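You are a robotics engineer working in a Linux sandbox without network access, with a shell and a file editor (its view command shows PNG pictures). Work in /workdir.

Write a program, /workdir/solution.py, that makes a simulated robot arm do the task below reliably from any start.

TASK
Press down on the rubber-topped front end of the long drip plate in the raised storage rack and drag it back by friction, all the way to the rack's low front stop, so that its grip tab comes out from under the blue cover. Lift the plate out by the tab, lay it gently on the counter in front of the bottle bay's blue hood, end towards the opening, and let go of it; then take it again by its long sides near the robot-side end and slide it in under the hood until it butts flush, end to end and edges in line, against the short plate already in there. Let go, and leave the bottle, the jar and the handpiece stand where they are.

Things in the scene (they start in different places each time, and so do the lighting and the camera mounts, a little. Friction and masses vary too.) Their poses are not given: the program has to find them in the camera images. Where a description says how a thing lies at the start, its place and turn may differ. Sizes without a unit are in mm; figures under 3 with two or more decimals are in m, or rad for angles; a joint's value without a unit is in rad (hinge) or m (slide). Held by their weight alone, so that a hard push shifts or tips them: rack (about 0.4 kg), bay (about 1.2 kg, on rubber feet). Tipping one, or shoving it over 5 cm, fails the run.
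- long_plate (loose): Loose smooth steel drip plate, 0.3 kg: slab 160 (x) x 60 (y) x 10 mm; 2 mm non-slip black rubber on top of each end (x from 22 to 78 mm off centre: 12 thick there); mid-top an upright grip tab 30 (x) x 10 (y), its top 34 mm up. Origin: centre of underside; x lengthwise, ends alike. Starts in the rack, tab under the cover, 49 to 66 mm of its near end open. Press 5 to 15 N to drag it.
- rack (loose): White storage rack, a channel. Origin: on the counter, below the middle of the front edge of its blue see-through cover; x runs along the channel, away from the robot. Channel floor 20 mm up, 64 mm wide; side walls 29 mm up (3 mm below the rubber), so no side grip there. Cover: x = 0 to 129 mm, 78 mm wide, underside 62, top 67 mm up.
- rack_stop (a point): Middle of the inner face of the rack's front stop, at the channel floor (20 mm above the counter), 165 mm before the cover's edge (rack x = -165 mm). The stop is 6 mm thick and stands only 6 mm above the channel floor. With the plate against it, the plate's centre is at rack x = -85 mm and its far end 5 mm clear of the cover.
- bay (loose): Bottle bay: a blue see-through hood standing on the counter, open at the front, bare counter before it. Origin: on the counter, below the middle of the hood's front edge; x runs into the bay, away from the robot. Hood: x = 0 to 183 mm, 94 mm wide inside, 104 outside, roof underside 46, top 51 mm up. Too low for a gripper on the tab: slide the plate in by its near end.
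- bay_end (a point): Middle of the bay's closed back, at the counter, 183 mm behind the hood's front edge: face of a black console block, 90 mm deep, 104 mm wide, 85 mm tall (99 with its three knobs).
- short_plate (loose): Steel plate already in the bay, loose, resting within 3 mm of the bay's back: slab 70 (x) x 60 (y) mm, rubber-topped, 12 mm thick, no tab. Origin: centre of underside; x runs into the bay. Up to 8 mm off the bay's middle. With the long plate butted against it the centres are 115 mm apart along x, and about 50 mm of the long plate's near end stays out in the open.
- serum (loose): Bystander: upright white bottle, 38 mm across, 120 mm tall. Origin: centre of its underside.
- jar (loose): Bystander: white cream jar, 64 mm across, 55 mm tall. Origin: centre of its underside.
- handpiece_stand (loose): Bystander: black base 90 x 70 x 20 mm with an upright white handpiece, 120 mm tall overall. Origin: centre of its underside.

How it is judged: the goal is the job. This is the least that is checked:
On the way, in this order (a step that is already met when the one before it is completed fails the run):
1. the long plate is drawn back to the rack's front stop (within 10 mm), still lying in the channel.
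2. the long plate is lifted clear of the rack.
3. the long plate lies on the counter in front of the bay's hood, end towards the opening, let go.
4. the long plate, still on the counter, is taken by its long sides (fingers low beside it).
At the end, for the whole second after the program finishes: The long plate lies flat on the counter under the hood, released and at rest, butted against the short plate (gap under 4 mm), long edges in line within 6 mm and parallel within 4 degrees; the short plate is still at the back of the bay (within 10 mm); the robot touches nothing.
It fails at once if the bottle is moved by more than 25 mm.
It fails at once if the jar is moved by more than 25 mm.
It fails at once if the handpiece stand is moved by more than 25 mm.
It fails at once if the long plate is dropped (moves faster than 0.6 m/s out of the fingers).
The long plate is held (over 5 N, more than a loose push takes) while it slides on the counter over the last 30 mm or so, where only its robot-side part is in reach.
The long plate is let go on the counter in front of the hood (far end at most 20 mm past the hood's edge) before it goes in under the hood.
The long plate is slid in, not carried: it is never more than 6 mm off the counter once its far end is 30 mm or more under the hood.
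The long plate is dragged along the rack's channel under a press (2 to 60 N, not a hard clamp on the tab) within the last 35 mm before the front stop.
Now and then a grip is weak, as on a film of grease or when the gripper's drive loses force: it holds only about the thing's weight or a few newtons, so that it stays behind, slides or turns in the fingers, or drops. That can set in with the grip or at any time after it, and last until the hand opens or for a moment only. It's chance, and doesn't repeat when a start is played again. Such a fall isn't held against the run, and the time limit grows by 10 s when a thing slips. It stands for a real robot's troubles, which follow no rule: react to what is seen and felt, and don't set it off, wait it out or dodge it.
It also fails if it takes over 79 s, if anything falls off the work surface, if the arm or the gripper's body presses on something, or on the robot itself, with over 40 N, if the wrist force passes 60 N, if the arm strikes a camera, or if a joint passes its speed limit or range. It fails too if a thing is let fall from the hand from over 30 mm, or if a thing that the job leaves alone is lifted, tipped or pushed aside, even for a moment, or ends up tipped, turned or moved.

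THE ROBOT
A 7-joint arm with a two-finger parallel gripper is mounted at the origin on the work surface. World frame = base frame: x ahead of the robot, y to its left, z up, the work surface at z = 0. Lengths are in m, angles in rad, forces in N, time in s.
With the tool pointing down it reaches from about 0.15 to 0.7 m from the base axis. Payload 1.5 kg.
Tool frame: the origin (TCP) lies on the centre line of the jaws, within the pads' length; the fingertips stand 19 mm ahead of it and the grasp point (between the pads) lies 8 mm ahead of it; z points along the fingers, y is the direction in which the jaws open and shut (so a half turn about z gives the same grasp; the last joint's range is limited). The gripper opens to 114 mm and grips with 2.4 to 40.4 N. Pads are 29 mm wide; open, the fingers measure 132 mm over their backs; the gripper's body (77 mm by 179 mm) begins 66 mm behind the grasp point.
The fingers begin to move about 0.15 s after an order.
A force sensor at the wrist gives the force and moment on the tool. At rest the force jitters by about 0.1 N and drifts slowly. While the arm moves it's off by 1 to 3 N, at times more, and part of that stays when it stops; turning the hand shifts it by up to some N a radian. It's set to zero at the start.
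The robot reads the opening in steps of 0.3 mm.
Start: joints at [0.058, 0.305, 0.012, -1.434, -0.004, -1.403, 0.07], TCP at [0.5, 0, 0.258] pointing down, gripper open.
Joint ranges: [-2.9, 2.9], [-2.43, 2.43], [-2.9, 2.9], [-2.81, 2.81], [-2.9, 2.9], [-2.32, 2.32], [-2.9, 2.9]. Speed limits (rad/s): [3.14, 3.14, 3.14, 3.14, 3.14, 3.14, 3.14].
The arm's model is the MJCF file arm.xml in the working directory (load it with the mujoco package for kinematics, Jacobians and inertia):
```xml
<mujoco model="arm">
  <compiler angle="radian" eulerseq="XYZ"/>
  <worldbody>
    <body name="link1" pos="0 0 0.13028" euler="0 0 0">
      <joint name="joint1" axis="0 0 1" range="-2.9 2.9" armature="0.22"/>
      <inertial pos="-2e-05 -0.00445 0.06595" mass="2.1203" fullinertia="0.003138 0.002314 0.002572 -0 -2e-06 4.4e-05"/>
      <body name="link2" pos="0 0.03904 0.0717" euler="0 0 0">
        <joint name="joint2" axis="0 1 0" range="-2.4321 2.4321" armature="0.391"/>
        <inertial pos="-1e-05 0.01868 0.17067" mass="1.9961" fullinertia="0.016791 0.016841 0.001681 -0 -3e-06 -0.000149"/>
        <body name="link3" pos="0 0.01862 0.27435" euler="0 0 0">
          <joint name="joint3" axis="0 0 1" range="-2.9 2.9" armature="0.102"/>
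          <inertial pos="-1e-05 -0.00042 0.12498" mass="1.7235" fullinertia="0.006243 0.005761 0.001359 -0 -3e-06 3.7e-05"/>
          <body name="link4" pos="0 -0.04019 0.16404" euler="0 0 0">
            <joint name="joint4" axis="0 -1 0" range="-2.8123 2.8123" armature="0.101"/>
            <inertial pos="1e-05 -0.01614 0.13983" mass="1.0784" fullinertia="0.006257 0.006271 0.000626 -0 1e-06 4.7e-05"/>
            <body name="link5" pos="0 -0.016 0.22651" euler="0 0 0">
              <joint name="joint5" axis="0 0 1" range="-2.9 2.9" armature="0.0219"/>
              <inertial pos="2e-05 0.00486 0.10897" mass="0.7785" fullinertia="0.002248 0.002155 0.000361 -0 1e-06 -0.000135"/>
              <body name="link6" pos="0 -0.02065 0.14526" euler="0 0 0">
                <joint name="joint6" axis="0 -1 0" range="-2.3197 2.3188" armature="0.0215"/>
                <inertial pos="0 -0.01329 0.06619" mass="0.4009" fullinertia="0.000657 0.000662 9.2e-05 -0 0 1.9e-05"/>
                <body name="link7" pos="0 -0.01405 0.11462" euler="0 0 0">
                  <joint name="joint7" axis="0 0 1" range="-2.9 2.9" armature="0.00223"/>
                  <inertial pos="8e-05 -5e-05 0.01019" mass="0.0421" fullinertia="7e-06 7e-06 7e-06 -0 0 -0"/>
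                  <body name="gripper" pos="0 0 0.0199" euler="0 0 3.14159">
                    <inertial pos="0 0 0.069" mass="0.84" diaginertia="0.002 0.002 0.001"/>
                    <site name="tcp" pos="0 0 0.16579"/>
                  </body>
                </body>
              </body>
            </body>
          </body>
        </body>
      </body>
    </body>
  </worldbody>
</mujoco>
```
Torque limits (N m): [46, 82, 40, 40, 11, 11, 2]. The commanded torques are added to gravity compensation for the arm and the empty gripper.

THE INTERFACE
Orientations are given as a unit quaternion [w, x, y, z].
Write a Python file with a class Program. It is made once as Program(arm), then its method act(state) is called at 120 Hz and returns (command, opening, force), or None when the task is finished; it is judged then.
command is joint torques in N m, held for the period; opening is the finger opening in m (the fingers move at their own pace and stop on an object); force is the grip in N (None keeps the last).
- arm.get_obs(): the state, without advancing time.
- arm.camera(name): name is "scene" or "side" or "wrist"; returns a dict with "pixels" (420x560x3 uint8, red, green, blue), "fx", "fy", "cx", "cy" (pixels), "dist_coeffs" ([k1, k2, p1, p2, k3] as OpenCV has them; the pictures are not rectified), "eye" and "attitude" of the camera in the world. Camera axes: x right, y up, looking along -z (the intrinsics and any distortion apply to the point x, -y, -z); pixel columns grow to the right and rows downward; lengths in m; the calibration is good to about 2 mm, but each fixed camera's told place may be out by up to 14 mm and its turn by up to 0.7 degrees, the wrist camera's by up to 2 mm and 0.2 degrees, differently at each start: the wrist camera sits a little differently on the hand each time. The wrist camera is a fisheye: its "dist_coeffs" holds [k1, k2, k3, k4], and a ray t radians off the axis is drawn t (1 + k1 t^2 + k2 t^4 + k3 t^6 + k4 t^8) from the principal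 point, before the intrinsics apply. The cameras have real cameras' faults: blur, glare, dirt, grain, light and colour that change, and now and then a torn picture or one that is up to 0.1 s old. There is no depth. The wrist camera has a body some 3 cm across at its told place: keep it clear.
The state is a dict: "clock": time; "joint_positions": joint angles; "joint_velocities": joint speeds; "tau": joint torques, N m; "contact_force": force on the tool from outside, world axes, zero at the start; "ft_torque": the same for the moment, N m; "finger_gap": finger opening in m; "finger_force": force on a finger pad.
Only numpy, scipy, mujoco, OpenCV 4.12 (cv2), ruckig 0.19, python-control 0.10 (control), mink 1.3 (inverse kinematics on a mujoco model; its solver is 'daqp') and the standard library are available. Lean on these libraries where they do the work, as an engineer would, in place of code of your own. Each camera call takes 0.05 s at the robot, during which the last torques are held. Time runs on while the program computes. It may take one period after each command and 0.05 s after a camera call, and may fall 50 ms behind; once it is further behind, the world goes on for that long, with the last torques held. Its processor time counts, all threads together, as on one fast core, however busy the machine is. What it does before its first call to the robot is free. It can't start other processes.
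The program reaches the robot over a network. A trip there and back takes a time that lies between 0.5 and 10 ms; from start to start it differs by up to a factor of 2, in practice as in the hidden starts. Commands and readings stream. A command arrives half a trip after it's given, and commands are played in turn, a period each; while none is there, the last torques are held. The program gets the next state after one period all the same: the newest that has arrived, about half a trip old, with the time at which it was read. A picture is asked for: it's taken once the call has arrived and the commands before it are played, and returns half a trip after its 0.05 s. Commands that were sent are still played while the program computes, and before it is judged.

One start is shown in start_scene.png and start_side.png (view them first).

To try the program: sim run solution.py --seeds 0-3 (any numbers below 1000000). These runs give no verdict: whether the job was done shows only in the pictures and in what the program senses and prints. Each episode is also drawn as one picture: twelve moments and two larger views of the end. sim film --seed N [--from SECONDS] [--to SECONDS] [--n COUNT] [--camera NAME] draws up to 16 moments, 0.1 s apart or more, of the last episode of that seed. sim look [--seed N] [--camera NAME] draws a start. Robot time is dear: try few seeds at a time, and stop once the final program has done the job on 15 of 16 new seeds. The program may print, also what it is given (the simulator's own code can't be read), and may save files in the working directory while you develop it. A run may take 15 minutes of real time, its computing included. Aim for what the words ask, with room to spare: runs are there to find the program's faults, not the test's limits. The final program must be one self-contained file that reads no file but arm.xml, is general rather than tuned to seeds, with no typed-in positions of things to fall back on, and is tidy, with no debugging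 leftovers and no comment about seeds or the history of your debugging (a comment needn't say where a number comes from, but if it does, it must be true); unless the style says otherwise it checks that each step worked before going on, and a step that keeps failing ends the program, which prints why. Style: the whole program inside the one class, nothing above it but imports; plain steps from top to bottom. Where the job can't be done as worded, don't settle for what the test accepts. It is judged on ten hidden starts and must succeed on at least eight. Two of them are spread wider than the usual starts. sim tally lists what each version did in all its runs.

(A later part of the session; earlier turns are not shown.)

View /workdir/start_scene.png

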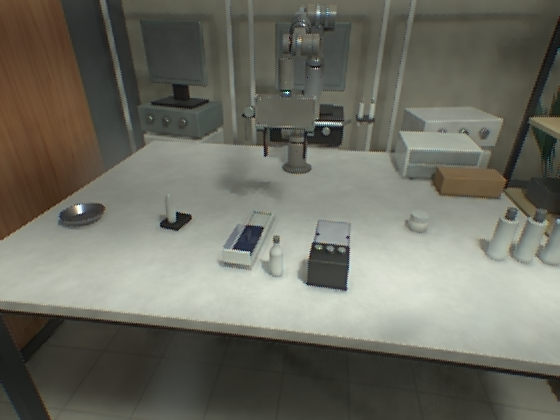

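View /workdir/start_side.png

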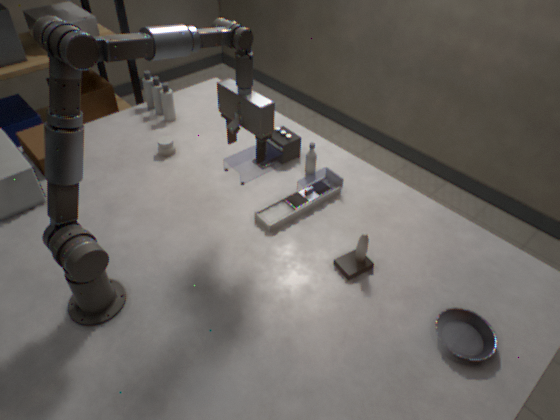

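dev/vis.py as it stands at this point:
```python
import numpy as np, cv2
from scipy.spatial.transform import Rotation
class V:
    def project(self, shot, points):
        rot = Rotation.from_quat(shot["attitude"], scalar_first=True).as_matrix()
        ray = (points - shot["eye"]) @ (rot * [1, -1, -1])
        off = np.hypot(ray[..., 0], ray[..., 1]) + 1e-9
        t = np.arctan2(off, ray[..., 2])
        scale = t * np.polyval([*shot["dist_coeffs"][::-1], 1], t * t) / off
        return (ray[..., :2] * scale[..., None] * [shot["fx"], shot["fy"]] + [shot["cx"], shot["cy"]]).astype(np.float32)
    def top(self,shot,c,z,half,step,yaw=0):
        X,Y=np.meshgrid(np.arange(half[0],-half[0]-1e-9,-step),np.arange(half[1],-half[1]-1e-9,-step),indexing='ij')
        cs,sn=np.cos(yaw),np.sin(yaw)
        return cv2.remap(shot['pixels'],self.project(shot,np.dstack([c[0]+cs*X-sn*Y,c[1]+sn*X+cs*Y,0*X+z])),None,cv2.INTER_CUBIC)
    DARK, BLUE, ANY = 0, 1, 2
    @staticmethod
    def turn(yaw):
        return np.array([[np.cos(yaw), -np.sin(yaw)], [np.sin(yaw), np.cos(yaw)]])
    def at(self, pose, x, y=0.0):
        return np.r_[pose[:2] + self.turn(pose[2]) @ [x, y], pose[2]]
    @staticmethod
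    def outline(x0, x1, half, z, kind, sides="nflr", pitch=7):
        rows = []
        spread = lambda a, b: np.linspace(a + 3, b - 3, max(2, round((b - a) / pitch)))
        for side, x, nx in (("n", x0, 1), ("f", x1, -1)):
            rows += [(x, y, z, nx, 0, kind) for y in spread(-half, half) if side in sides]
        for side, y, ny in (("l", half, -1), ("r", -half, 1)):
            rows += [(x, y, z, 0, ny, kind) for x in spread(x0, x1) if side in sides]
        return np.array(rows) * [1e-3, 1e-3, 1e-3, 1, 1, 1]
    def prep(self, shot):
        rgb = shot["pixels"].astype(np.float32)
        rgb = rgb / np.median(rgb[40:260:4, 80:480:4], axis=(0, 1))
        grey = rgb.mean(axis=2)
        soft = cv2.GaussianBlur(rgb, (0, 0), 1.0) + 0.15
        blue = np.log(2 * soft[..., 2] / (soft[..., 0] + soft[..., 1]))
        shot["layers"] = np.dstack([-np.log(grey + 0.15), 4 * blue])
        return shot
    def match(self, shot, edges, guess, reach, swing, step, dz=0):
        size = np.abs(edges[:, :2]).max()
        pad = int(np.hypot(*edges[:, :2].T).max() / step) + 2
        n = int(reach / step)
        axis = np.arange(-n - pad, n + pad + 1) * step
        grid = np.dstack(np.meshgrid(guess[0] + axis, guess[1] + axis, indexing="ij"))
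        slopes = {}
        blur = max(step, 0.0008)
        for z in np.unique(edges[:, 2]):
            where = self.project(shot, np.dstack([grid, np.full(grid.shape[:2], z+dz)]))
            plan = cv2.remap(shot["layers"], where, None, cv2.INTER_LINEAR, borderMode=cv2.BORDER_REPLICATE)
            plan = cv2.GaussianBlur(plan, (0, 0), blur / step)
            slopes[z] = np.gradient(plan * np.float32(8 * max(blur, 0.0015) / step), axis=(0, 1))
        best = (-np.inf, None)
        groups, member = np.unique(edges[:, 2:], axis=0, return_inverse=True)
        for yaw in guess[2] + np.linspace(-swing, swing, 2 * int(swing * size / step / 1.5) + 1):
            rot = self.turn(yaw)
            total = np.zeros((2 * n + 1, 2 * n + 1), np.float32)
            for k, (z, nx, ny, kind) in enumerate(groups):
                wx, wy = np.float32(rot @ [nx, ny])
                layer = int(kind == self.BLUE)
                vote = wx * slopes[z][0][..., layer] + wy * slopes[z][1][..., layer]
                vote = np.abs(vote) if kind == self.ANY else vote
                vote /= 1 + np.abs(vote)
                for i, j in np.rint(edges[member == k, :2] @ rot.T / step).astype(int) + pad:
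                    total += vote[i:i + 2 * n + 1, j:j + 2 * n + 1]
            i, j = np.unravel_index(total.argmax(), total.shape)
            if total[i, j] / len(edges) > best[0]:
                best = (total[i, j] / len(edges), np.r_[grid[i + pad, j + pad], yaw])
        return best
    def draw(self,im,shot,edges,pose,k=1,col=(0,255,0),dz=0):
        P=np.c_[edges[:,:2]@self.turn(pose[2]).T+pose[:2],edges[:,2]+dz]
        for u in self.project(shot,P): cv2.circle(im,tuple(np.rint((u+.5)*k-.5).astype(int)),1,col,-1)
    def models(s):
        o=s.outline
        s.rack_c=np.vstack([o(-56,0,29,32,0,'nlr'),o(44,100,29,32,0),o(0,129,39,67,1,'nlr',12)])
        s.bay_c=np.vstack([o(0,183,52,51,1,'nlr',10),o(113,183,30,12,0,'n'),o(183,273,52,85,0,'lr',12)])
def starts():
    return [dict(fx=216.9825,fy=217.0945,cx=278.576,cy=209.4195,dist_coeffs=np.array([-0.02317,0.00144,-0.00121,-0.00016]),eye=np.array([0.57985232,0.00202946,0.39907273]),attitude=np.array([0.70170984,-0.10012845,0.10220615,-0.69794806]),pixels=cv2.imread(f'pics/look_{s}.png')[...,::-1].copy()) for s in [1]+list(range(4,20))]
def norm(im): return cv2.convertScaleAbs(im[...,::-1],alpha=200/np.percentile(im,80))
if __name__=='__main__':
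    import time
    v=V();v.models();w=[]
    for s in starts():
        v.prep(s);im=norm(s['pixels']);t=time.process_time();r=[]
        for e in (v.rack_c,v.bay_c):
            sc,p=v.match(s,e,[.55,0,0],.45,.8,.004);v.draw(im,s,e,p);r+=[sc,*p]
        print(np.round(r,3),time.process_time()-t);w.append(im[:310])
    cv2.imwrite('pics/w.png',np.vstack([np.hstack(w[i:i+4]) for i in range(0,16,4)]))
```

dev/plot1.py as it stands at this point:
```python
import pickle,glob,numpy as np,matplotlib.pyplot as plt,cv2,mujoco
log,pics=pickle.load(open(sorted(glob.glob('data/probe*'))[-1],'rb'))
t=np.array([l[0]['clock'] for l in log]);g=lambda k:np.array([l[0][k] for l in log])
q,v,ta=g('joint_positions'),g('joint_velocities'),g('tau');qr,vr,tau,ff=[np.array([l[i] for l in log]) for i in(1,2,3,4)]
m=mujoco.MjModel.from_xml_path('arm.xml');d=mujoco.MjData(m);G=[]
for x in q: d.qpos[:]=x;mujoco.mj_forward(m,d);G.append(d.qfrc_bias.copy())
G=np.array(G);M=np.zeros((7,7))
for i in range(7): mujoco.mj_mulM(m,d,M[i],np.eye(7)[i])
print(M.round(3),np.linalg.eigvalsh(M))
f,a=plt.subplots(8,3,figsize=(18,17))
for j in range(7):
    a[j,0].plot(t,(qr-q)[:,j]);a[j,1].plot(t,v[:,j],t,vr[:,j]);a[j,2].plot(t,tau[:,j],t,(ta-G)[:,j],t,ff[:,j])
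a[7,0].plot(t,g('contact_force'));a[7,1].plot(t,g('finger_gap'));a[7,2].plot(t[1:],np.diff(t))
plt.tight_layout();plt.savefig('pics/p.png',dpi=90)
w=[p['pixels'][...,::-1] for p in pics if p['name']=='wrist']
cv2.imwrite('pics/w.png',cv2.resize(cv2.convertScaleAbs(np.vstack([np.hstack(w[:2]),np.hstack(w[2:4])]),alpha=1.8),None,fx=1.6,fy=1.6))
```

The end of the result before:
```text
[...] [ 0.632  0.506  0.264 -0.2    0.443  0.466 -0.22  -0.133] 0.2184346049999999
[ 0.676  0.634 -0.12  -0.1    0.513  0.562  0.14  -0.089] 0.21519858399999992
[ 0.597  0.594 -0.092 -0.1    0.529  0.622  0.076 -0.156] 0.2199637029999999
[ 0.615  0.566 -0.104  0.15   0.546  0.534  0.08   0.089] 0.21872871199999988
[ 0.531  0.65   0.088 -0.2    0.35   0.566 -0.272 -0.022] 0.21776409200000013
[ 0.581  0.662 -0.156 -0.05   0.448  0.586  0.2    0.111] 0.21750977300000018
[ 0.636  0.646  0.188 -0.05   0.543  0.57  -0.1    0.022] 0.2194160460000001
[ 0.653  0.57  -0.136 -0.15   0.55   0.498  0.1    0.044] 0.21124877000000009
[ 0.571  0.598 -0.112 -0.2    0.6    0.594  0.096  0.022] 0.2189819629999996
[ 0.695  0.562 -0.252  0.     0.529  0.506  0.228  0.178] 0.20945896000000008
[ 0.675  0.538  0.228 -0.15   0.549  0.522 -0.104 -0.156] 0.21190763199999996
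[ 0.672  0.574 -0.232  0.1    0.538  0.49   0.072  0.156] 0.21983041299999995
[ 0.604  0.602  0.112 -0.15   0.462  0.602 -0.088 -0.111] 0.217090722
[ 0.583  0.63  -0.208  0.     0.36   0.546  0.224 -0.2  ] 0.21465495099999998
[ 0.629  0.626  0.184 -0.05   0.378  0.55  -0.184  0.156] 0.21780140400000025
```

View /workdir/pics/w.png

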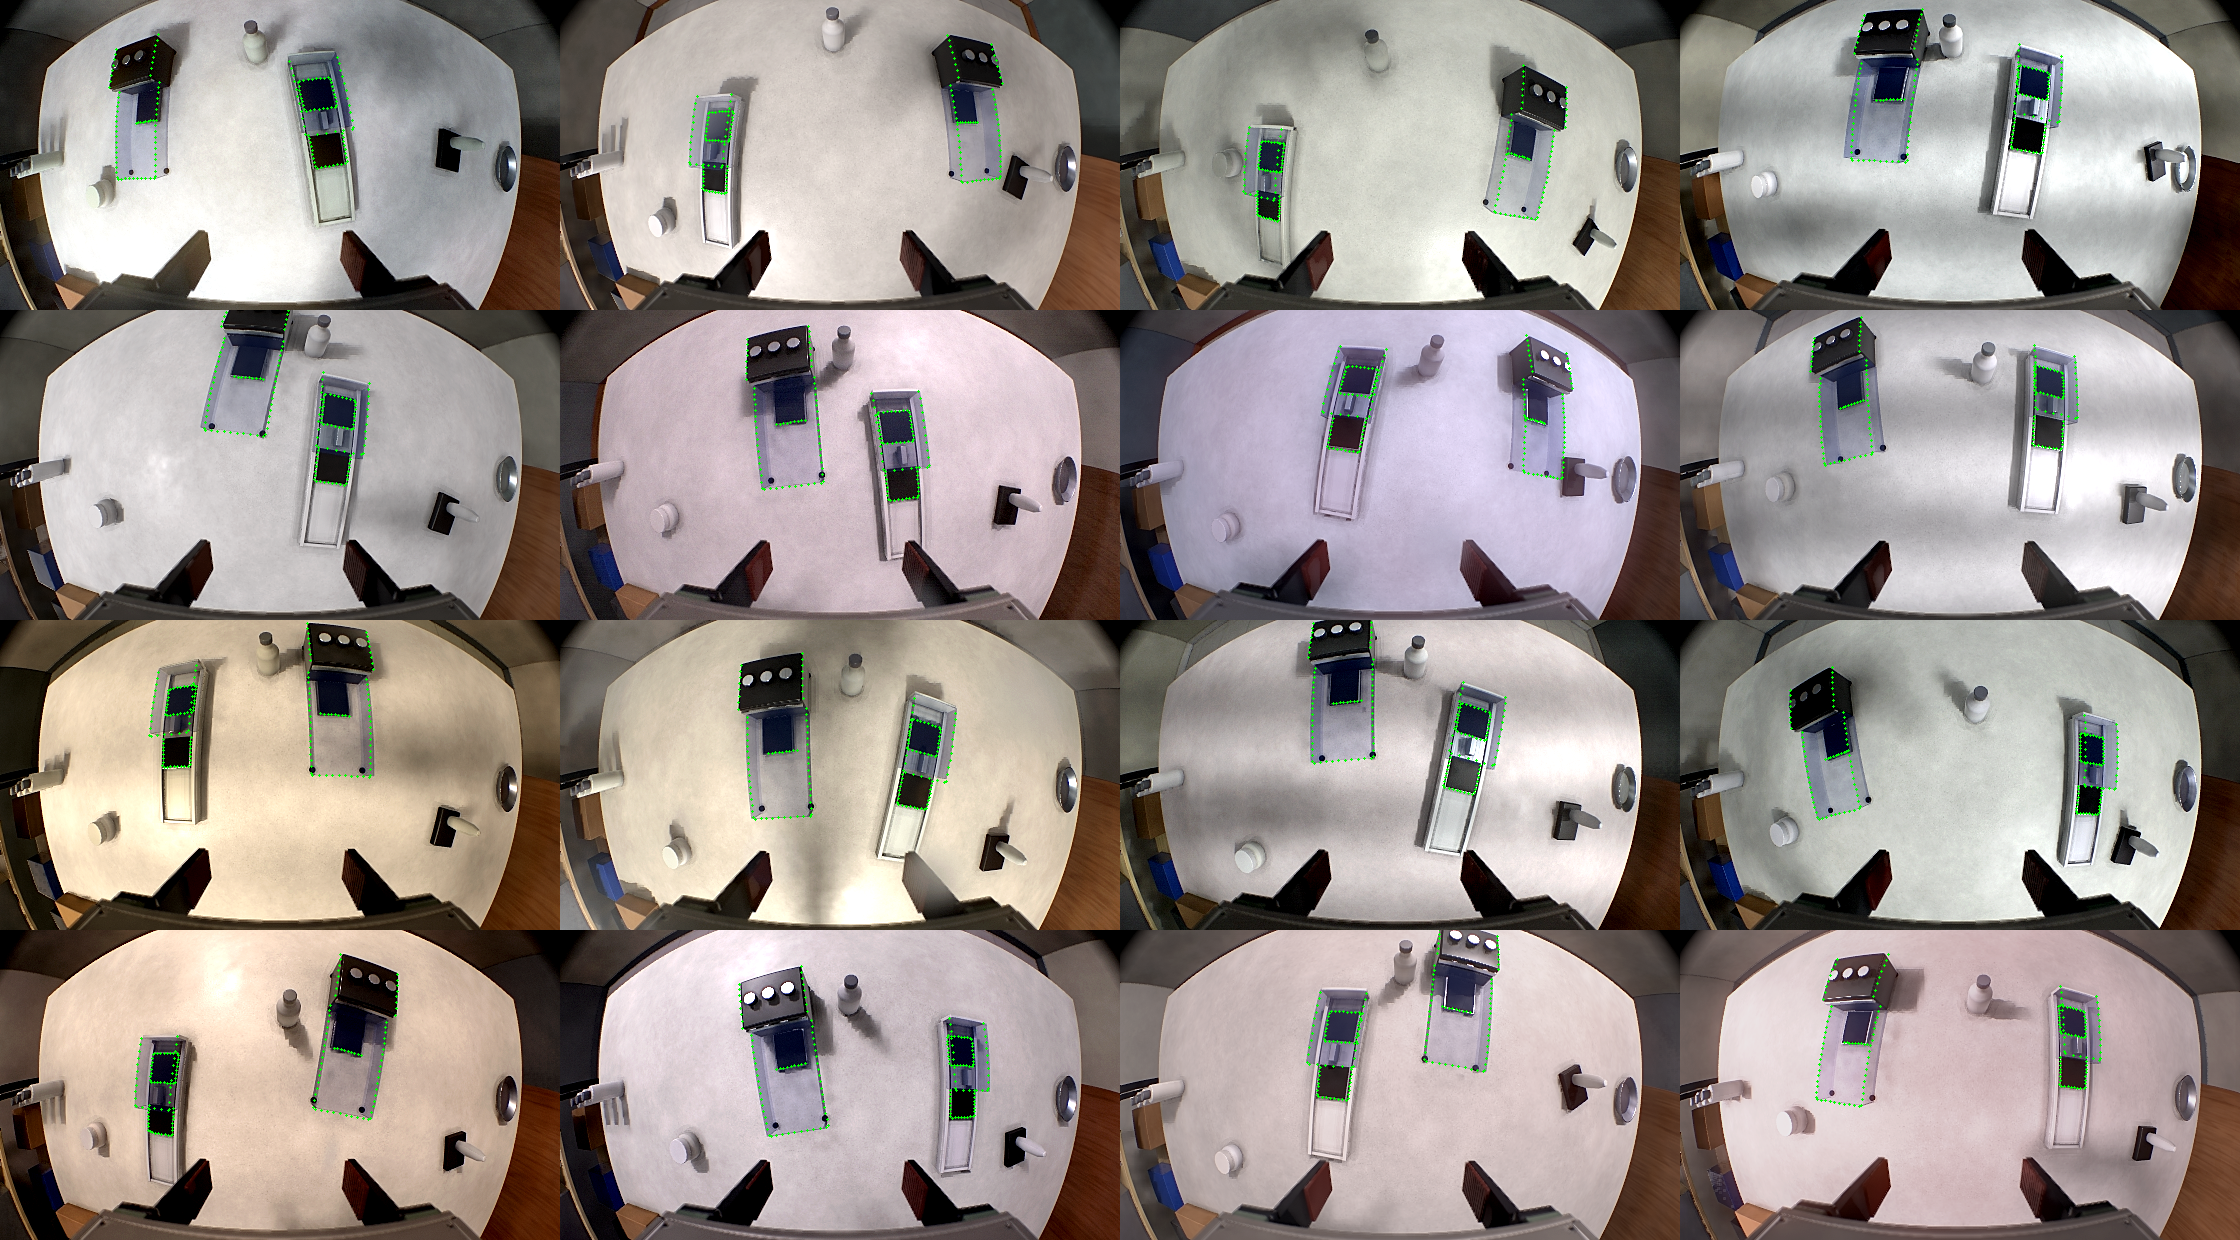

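```bash
cd /workdir; python - <<'EOF'
v=open('dev/vis.py').read(); v=v[:v.index('def starts')]
open('dev/probe2.py','w').write(v+'''
import mujoco,pickle,time
class Program(V):
    DT=1/120
    KP=np.array([300,600,160,260,35,35,4.]); KD=np.array([16,28,6,8,1.,1.,.08])
    DRY=np.array([1.,3.9,.95,1.85,.31,.26,.06]); VISC=np.array([1.3,1.3,.9,1.05,.9,.95,.19])
    def __init__(s, arm):
        s.m=mujoco.MjModel.from_xml_path('arm.xml'); s.d=mujoco.MjData(s.m); s.models(); cv2.setNumThreads(1)
        s.arm=arm; s.log=[]; s.pics=[]; s.st=arm.get_obs(); s.qr=np.array(s.st['joint_positions']); s.vr=np.zeros(7); s.ar=np.zeros(7)
        s.I=np.zeros(7); s.op=0.114; s.gen=s.run(); s.ref=np.r_[s.fk(s.qr)[0],0]; s.idle=False; s.f=np.zeros(3)
        for _ in range(5): s.qr=s.ik(s.qr)
    def fk(s,q):
        s.d.qpos[:]=q; mujoco.mj_kinematics(s.m,s.d); mujoco.mj_comPos(s.m,s.d)
        J=np.zeros((6,7)); mujoco.mj_jacSite(s.m,s.d,J[:3],J[3:],0)
        return s.d.site_xpos[0].copy(), s.d.site_xmat[0].reshape(3,3).copy(), J
    def ik(s,q):
        R=Rotation.from_euler('xz',[np.pi,s.ref[3]]).as_matrix()
        for _ in range(2):
            pp,RR,J=s.fk(q); e=np.r_[s.ref[:3]-pp,Rotation.from_matrix(R@RR.T).as_rotvec()]
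            J[:,2]=0
            q=q+np.linalg.pinv(J)@e
        return q
    def go(s,pose,z,T,w=.35):
        g=np.r_[pose[:2],z+.019,pose[2]]; a=s.ref.copy()
        for u in np.linspace(0,1,int(T*120)):
            s.ref=a+(g-a)*(10*u**3-15*u**4+6*u**5); yield
        for _ in range(int(w*120)): yield
    def snap(s,tag):
        s.idle=True; yield; yield
        c=s.arm.camera('wrist'); c['tag']=tag; c['st']=s.st; s.pics.append(dict(c)); return s.prep(c)
    def touch(s):
        s.idle=False
        f0=s.f.copy()
        while s.f[2]-f0[2]<9 and s.ref[2]>0: s.ref[2]-=.015*s.DT; yield
        for _ in range(30): yield
        print('touch',s.p-[0,0,.019],s.ref,s.f-f0)
    def run(s):
        c=yield from s.snap('start')
        rack=s.match(c,s.rack_c,[.55,0,0],.45,.8,.004)[1]; bay=s.match(c,s.bay_c,[.55,0,0],.45,.8,.004)[1]
        for tag,o,x,y,z,dy,T in (('bay',bay,0,0,.085,0,1.3),('bay',bay,.05,0,.07,0,.7),('bay',bay,.07,-.06,.11,1.2,1.2),('bay',bay,-.08,0,.02,0,1.5),('touch',bay,-.08,0,.012,0,.3),
                                ('bay',bay,-.08,0,.12,0,.8),('rack',rack,-.04,0,.12,0,1.5),('rack',rack,-.06,0,.06,0,.7),('touch',rack,-.035,0,.045,0,.7),('rack',rack,-.04,0,.06,0,.5)):
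            s.idle=False
            if o is rack and z<.1: s.op=0
            if z==.02: yield from s.go(s.at(o,x,y),.1,1.3,0); T=.7
            yield from s.go(s.at(o,x,y)+[0,0,dy],z,T)
            if tag=='touch': yield from s.touch()
            else: yield from s.snap(tag)
        pickle.dump((s.log,s.pics,rack,bay),open('data/p2_%d.pkl'%(time.time()*1000),'wb'))
    def act(s,st):
        s.st=st; s.f+=.2*(st['contact_force']-s.f)
        q=np.array(st['joint_positions']); v=np.array(st['joint_velocities']); s.p=s.fk(q)[0]
        if next(s.gen,1)==1: return None
        qn=s.ik(s.qr); vn=(qn-s.qr)/s.DT; s.ar+=.5*((vn-s.vr)/s.DT-s.ar); s.qr,s.vr=qn,vn
        mujoco.mj_forward(s.m,s.d); ff=np.zeros(7); mujoco.mj_mulM(s.m,s.d,ff,s.ar)
        lag=.017
        e=s.qr-lag*s.vr-q; s.I=np.clip(s.I+3*s.KP*e*s.DT,-s.DRY,s.DRY)
        tau=ff+s.KP*e+s.KD*(s.vr-lag*s.ar-v)+s.I+s.VISC*s.vr+.85*s.DRY*np.tanh((s.vr+6*e)/.01)
        if s.idle: tau=0*tau; s.I*=0
        s.log.append((st,s.qr-lag*s.vr,s.vr.copy(),tau,s.ref.copy(),s.p))
        return tau,s.op,20
''')
EOF
cat > dev/plot2.py <<'EOF'
import pickle,glob,sys,numpy as np,matplotlib.pyplot as plt
log=pickle.load(open(sorted(glob.glob('data/p2*'))[-1],'rb'))[0]
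t=np.array([l[0]['clock'] for l in log]);g=lambda k:np.array([l[0][k] for l in log])
q,v=g('joint_positions'),g('joint_velocities');qr,vr,tau,ref,p=[np.array([l[i] for l in log]) for i in(1,2,3,4,5)]
f,a=plt.subplots(8,3,figsize=(22,17))
for j in range(7):
    a[j,0].plot(t,(qr-q)[:,j]);a[j,1].plot(t,v[:,j],t,vr[:,j]);a[j,2].plot(t,tau[:,j])
a[7,0].plot(t,g('contact_force'));a[7,1].plot(t[2:],ref[:-2,:3]-p[2:]);a[7,2].plot(t,g('ft_torque'))
plt.tight_layout();plt.savefig('pics/p.png',dpi=90)
EOF
sim run dev/probe2.py --seeds 10; python dev/plot2.py
```

View /workdir/pics/p.png

```text
seed 10: ran (18.16 s, 0.21 s of it while the program computed)
  peaks (forces smoothed over 0.04 s; joint_speed as a share of its limit): {'wrist_N': 12.55, 'joint_speed': 0.63}
  printed:
    touch [ 4.58421109e-01 -2.85522100e-01  1.16813337e-04] [ 0.45896595 -0.28439432  0.015       0.15555556] [-1.16314621 -1.03757607 13.10161461]
    touch [0.52670268 0.2465966  0.03208605] [ 0.52739301  0.24523033  0.0465     -0.15      ] [-2.07301243  0.7889457  12.55341529]
seed 10 drawn, picture: /workdir/pics/film_4_10.png
1 run
```

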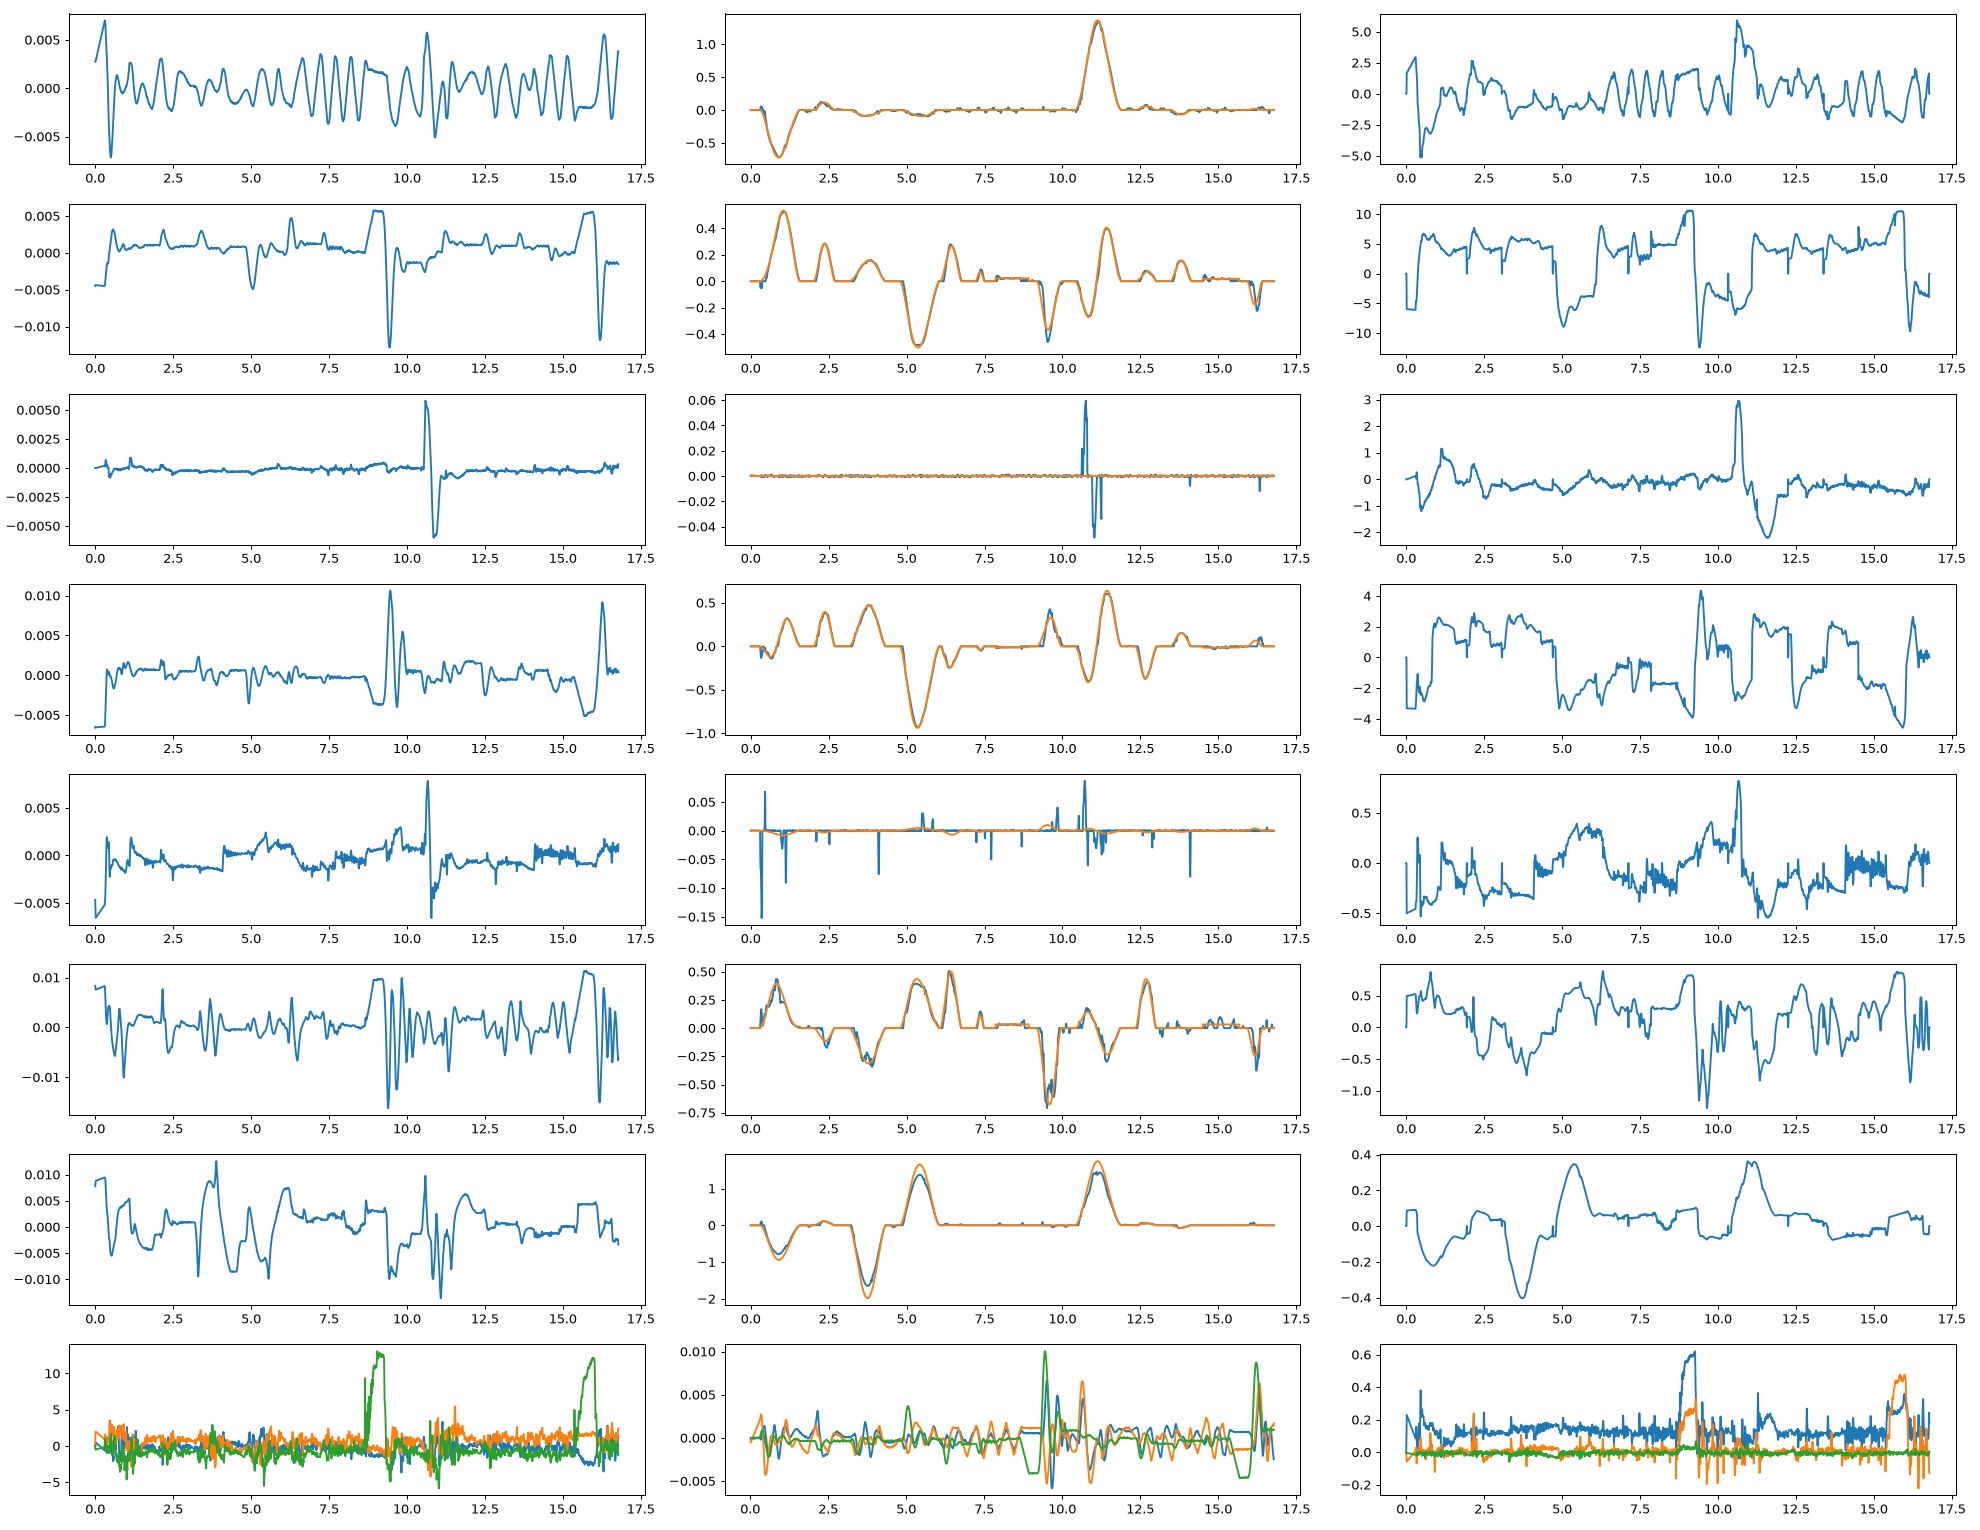

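```bash
cd /workdir; cat > dev/a.py <<'EOF'
import pickle,glob,sys,numpy as np,matplotlib.pyplot as plt,cv2
from vis import *
log,pics,rack,bay=pickle.load(open(sorted(glob.glob('data/p2*'))[-1],'rb'))
t=np.array([l[0]['clock'] for l in log]);g=lambda k:np.array([l[0][k] for l in log])
q,v=g('joint_positions'),g('joint_velocities')
from scipy.integrate import cumulative_trapezoid as ct
th=ct(v,t,axis=0,initial=0)
f,a=plt.subplots(7,2,figsize=(22,15))
for j in range(7):
    k=np.polyfit(q[:,j],th[:,j],1)[0];print(j,k)
    a[j,0].plot(t,q[:,j]-q[0,j]-th[:,j]/(k if j==6 else 1));m=(t>6)&(t<10);a[j,1].plot(t[m],np.gradient(q[:,j],t)[m],t[m],v[m,j])
plt.tight_layout();plt.savefig('pics/p.png',dpi=80)
print(np.unique(np.diff(t).round(4),return_counts=True))
V_=V();w=[norm(V_.top(p,V_.at(bay,.08) if p['tag']=='bay' else V_.at(rack,-.02),.012 if p['tag']=='bay' else .032,(.17,.07),.0005,(bay if p['tag']=='bay' else rack)[2])) for p in pics[1:]]
r=np.hstack([norm(pics[i]['pixels']) for i in(1,2,4,7)])
cv2.imwrite('pics/w.png',np.vstack([np.hstack(w)[:,:2240],r]))
EOF
python dev/a.py
```

View /workdir/pics/p.png

View /workdir/pics/w.png

```text
0 0.9851378053031432
1 0.9863713500133667
2 0.5598227530015606
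3 0.975049140785837
4 0.8230633086912241
5 0.9149112847865293
6 0.8390971287033284
(array([0.0083, 0.0084, 0.0666, 0.0667, 0.075 , 0.2833]), array([1280,  641,    2,    2,    3,    1]))
```

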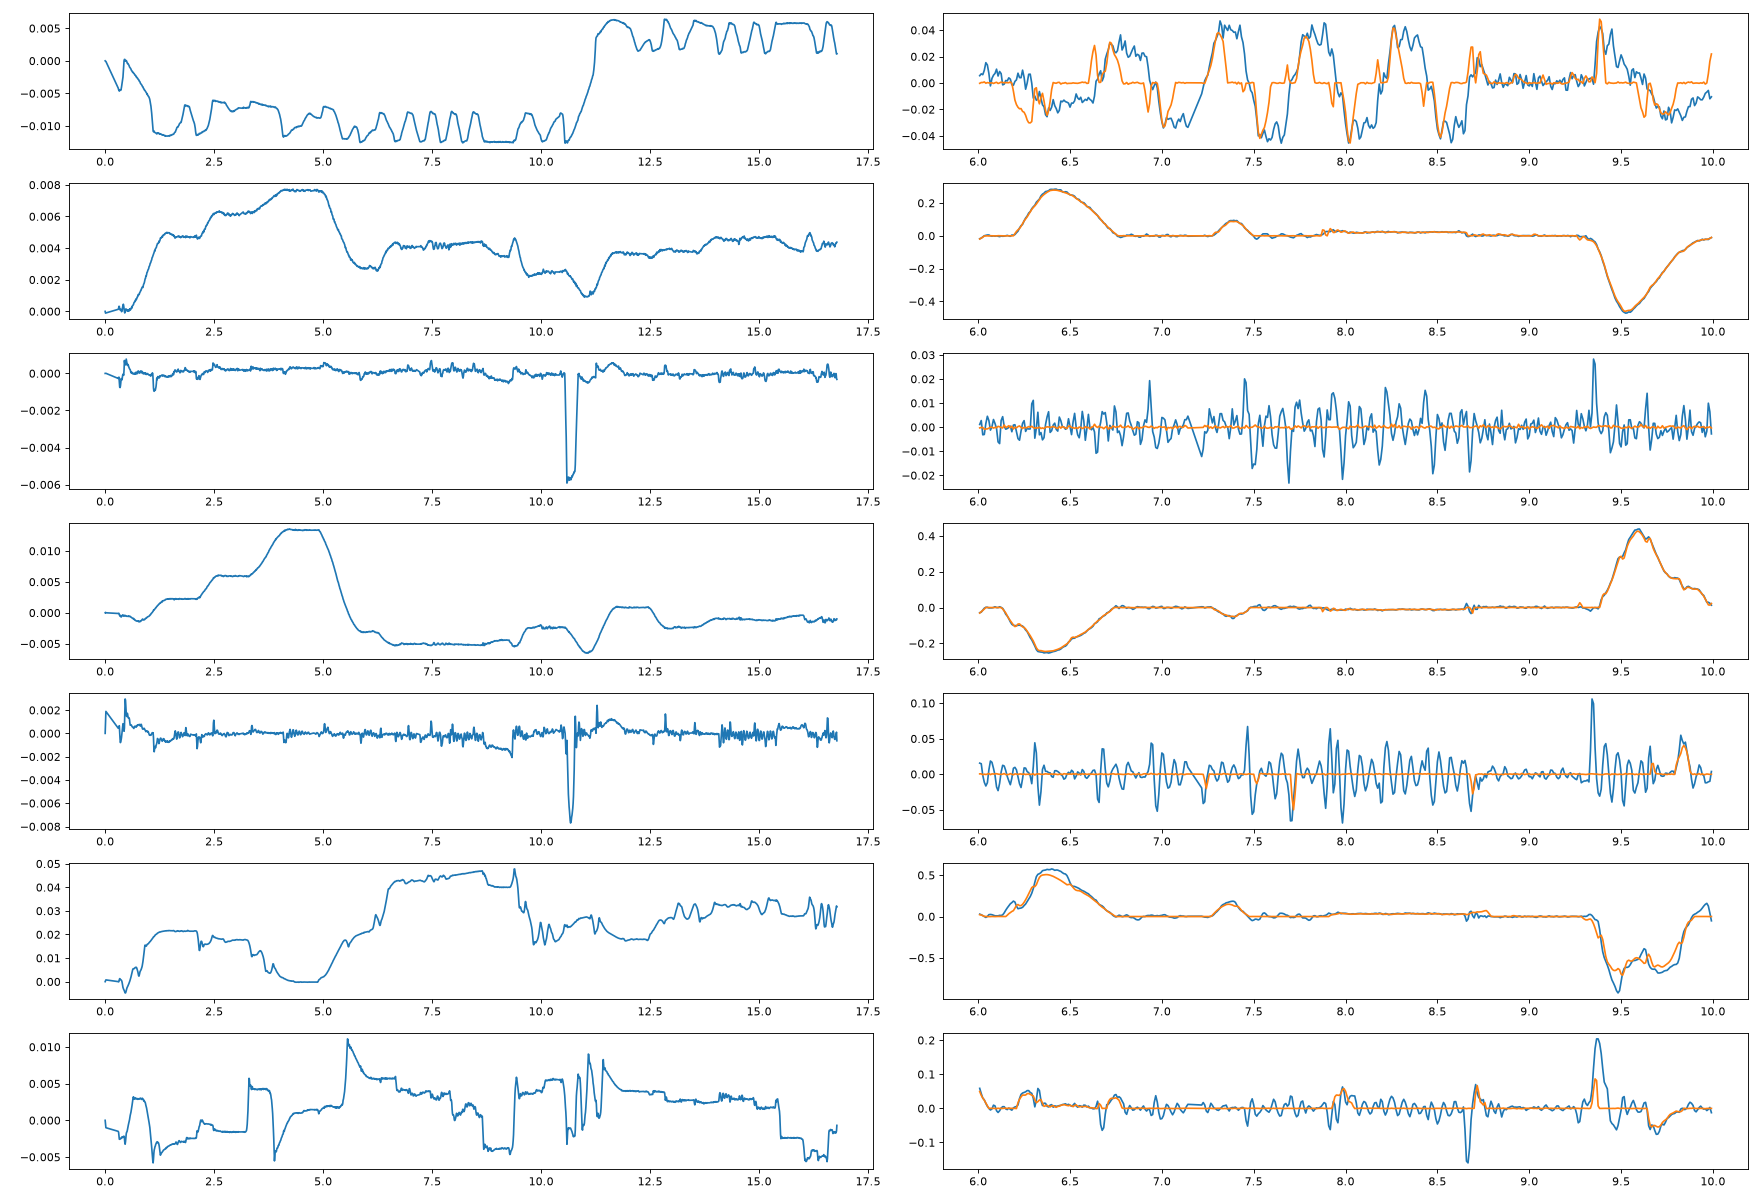

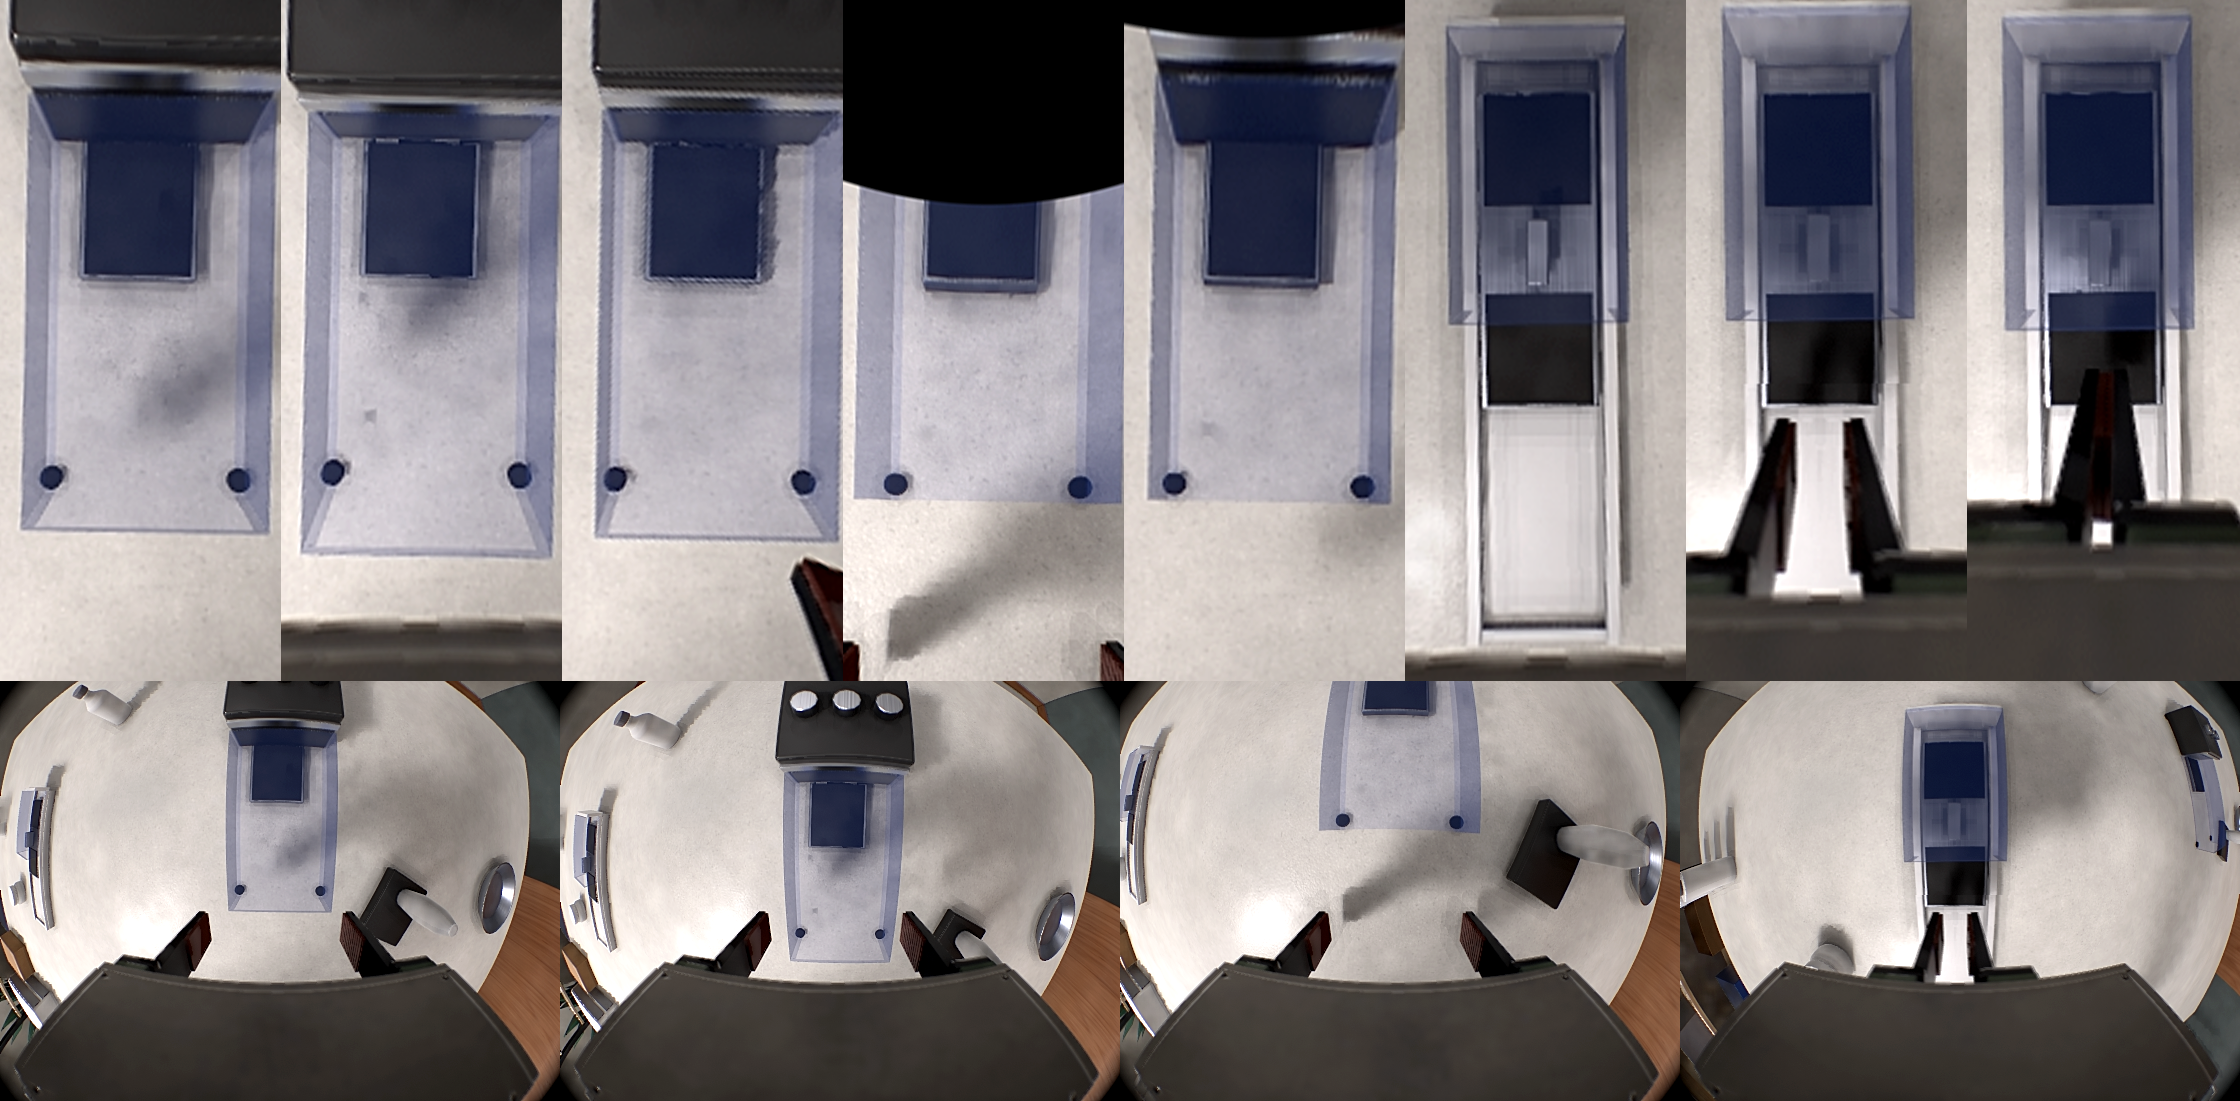

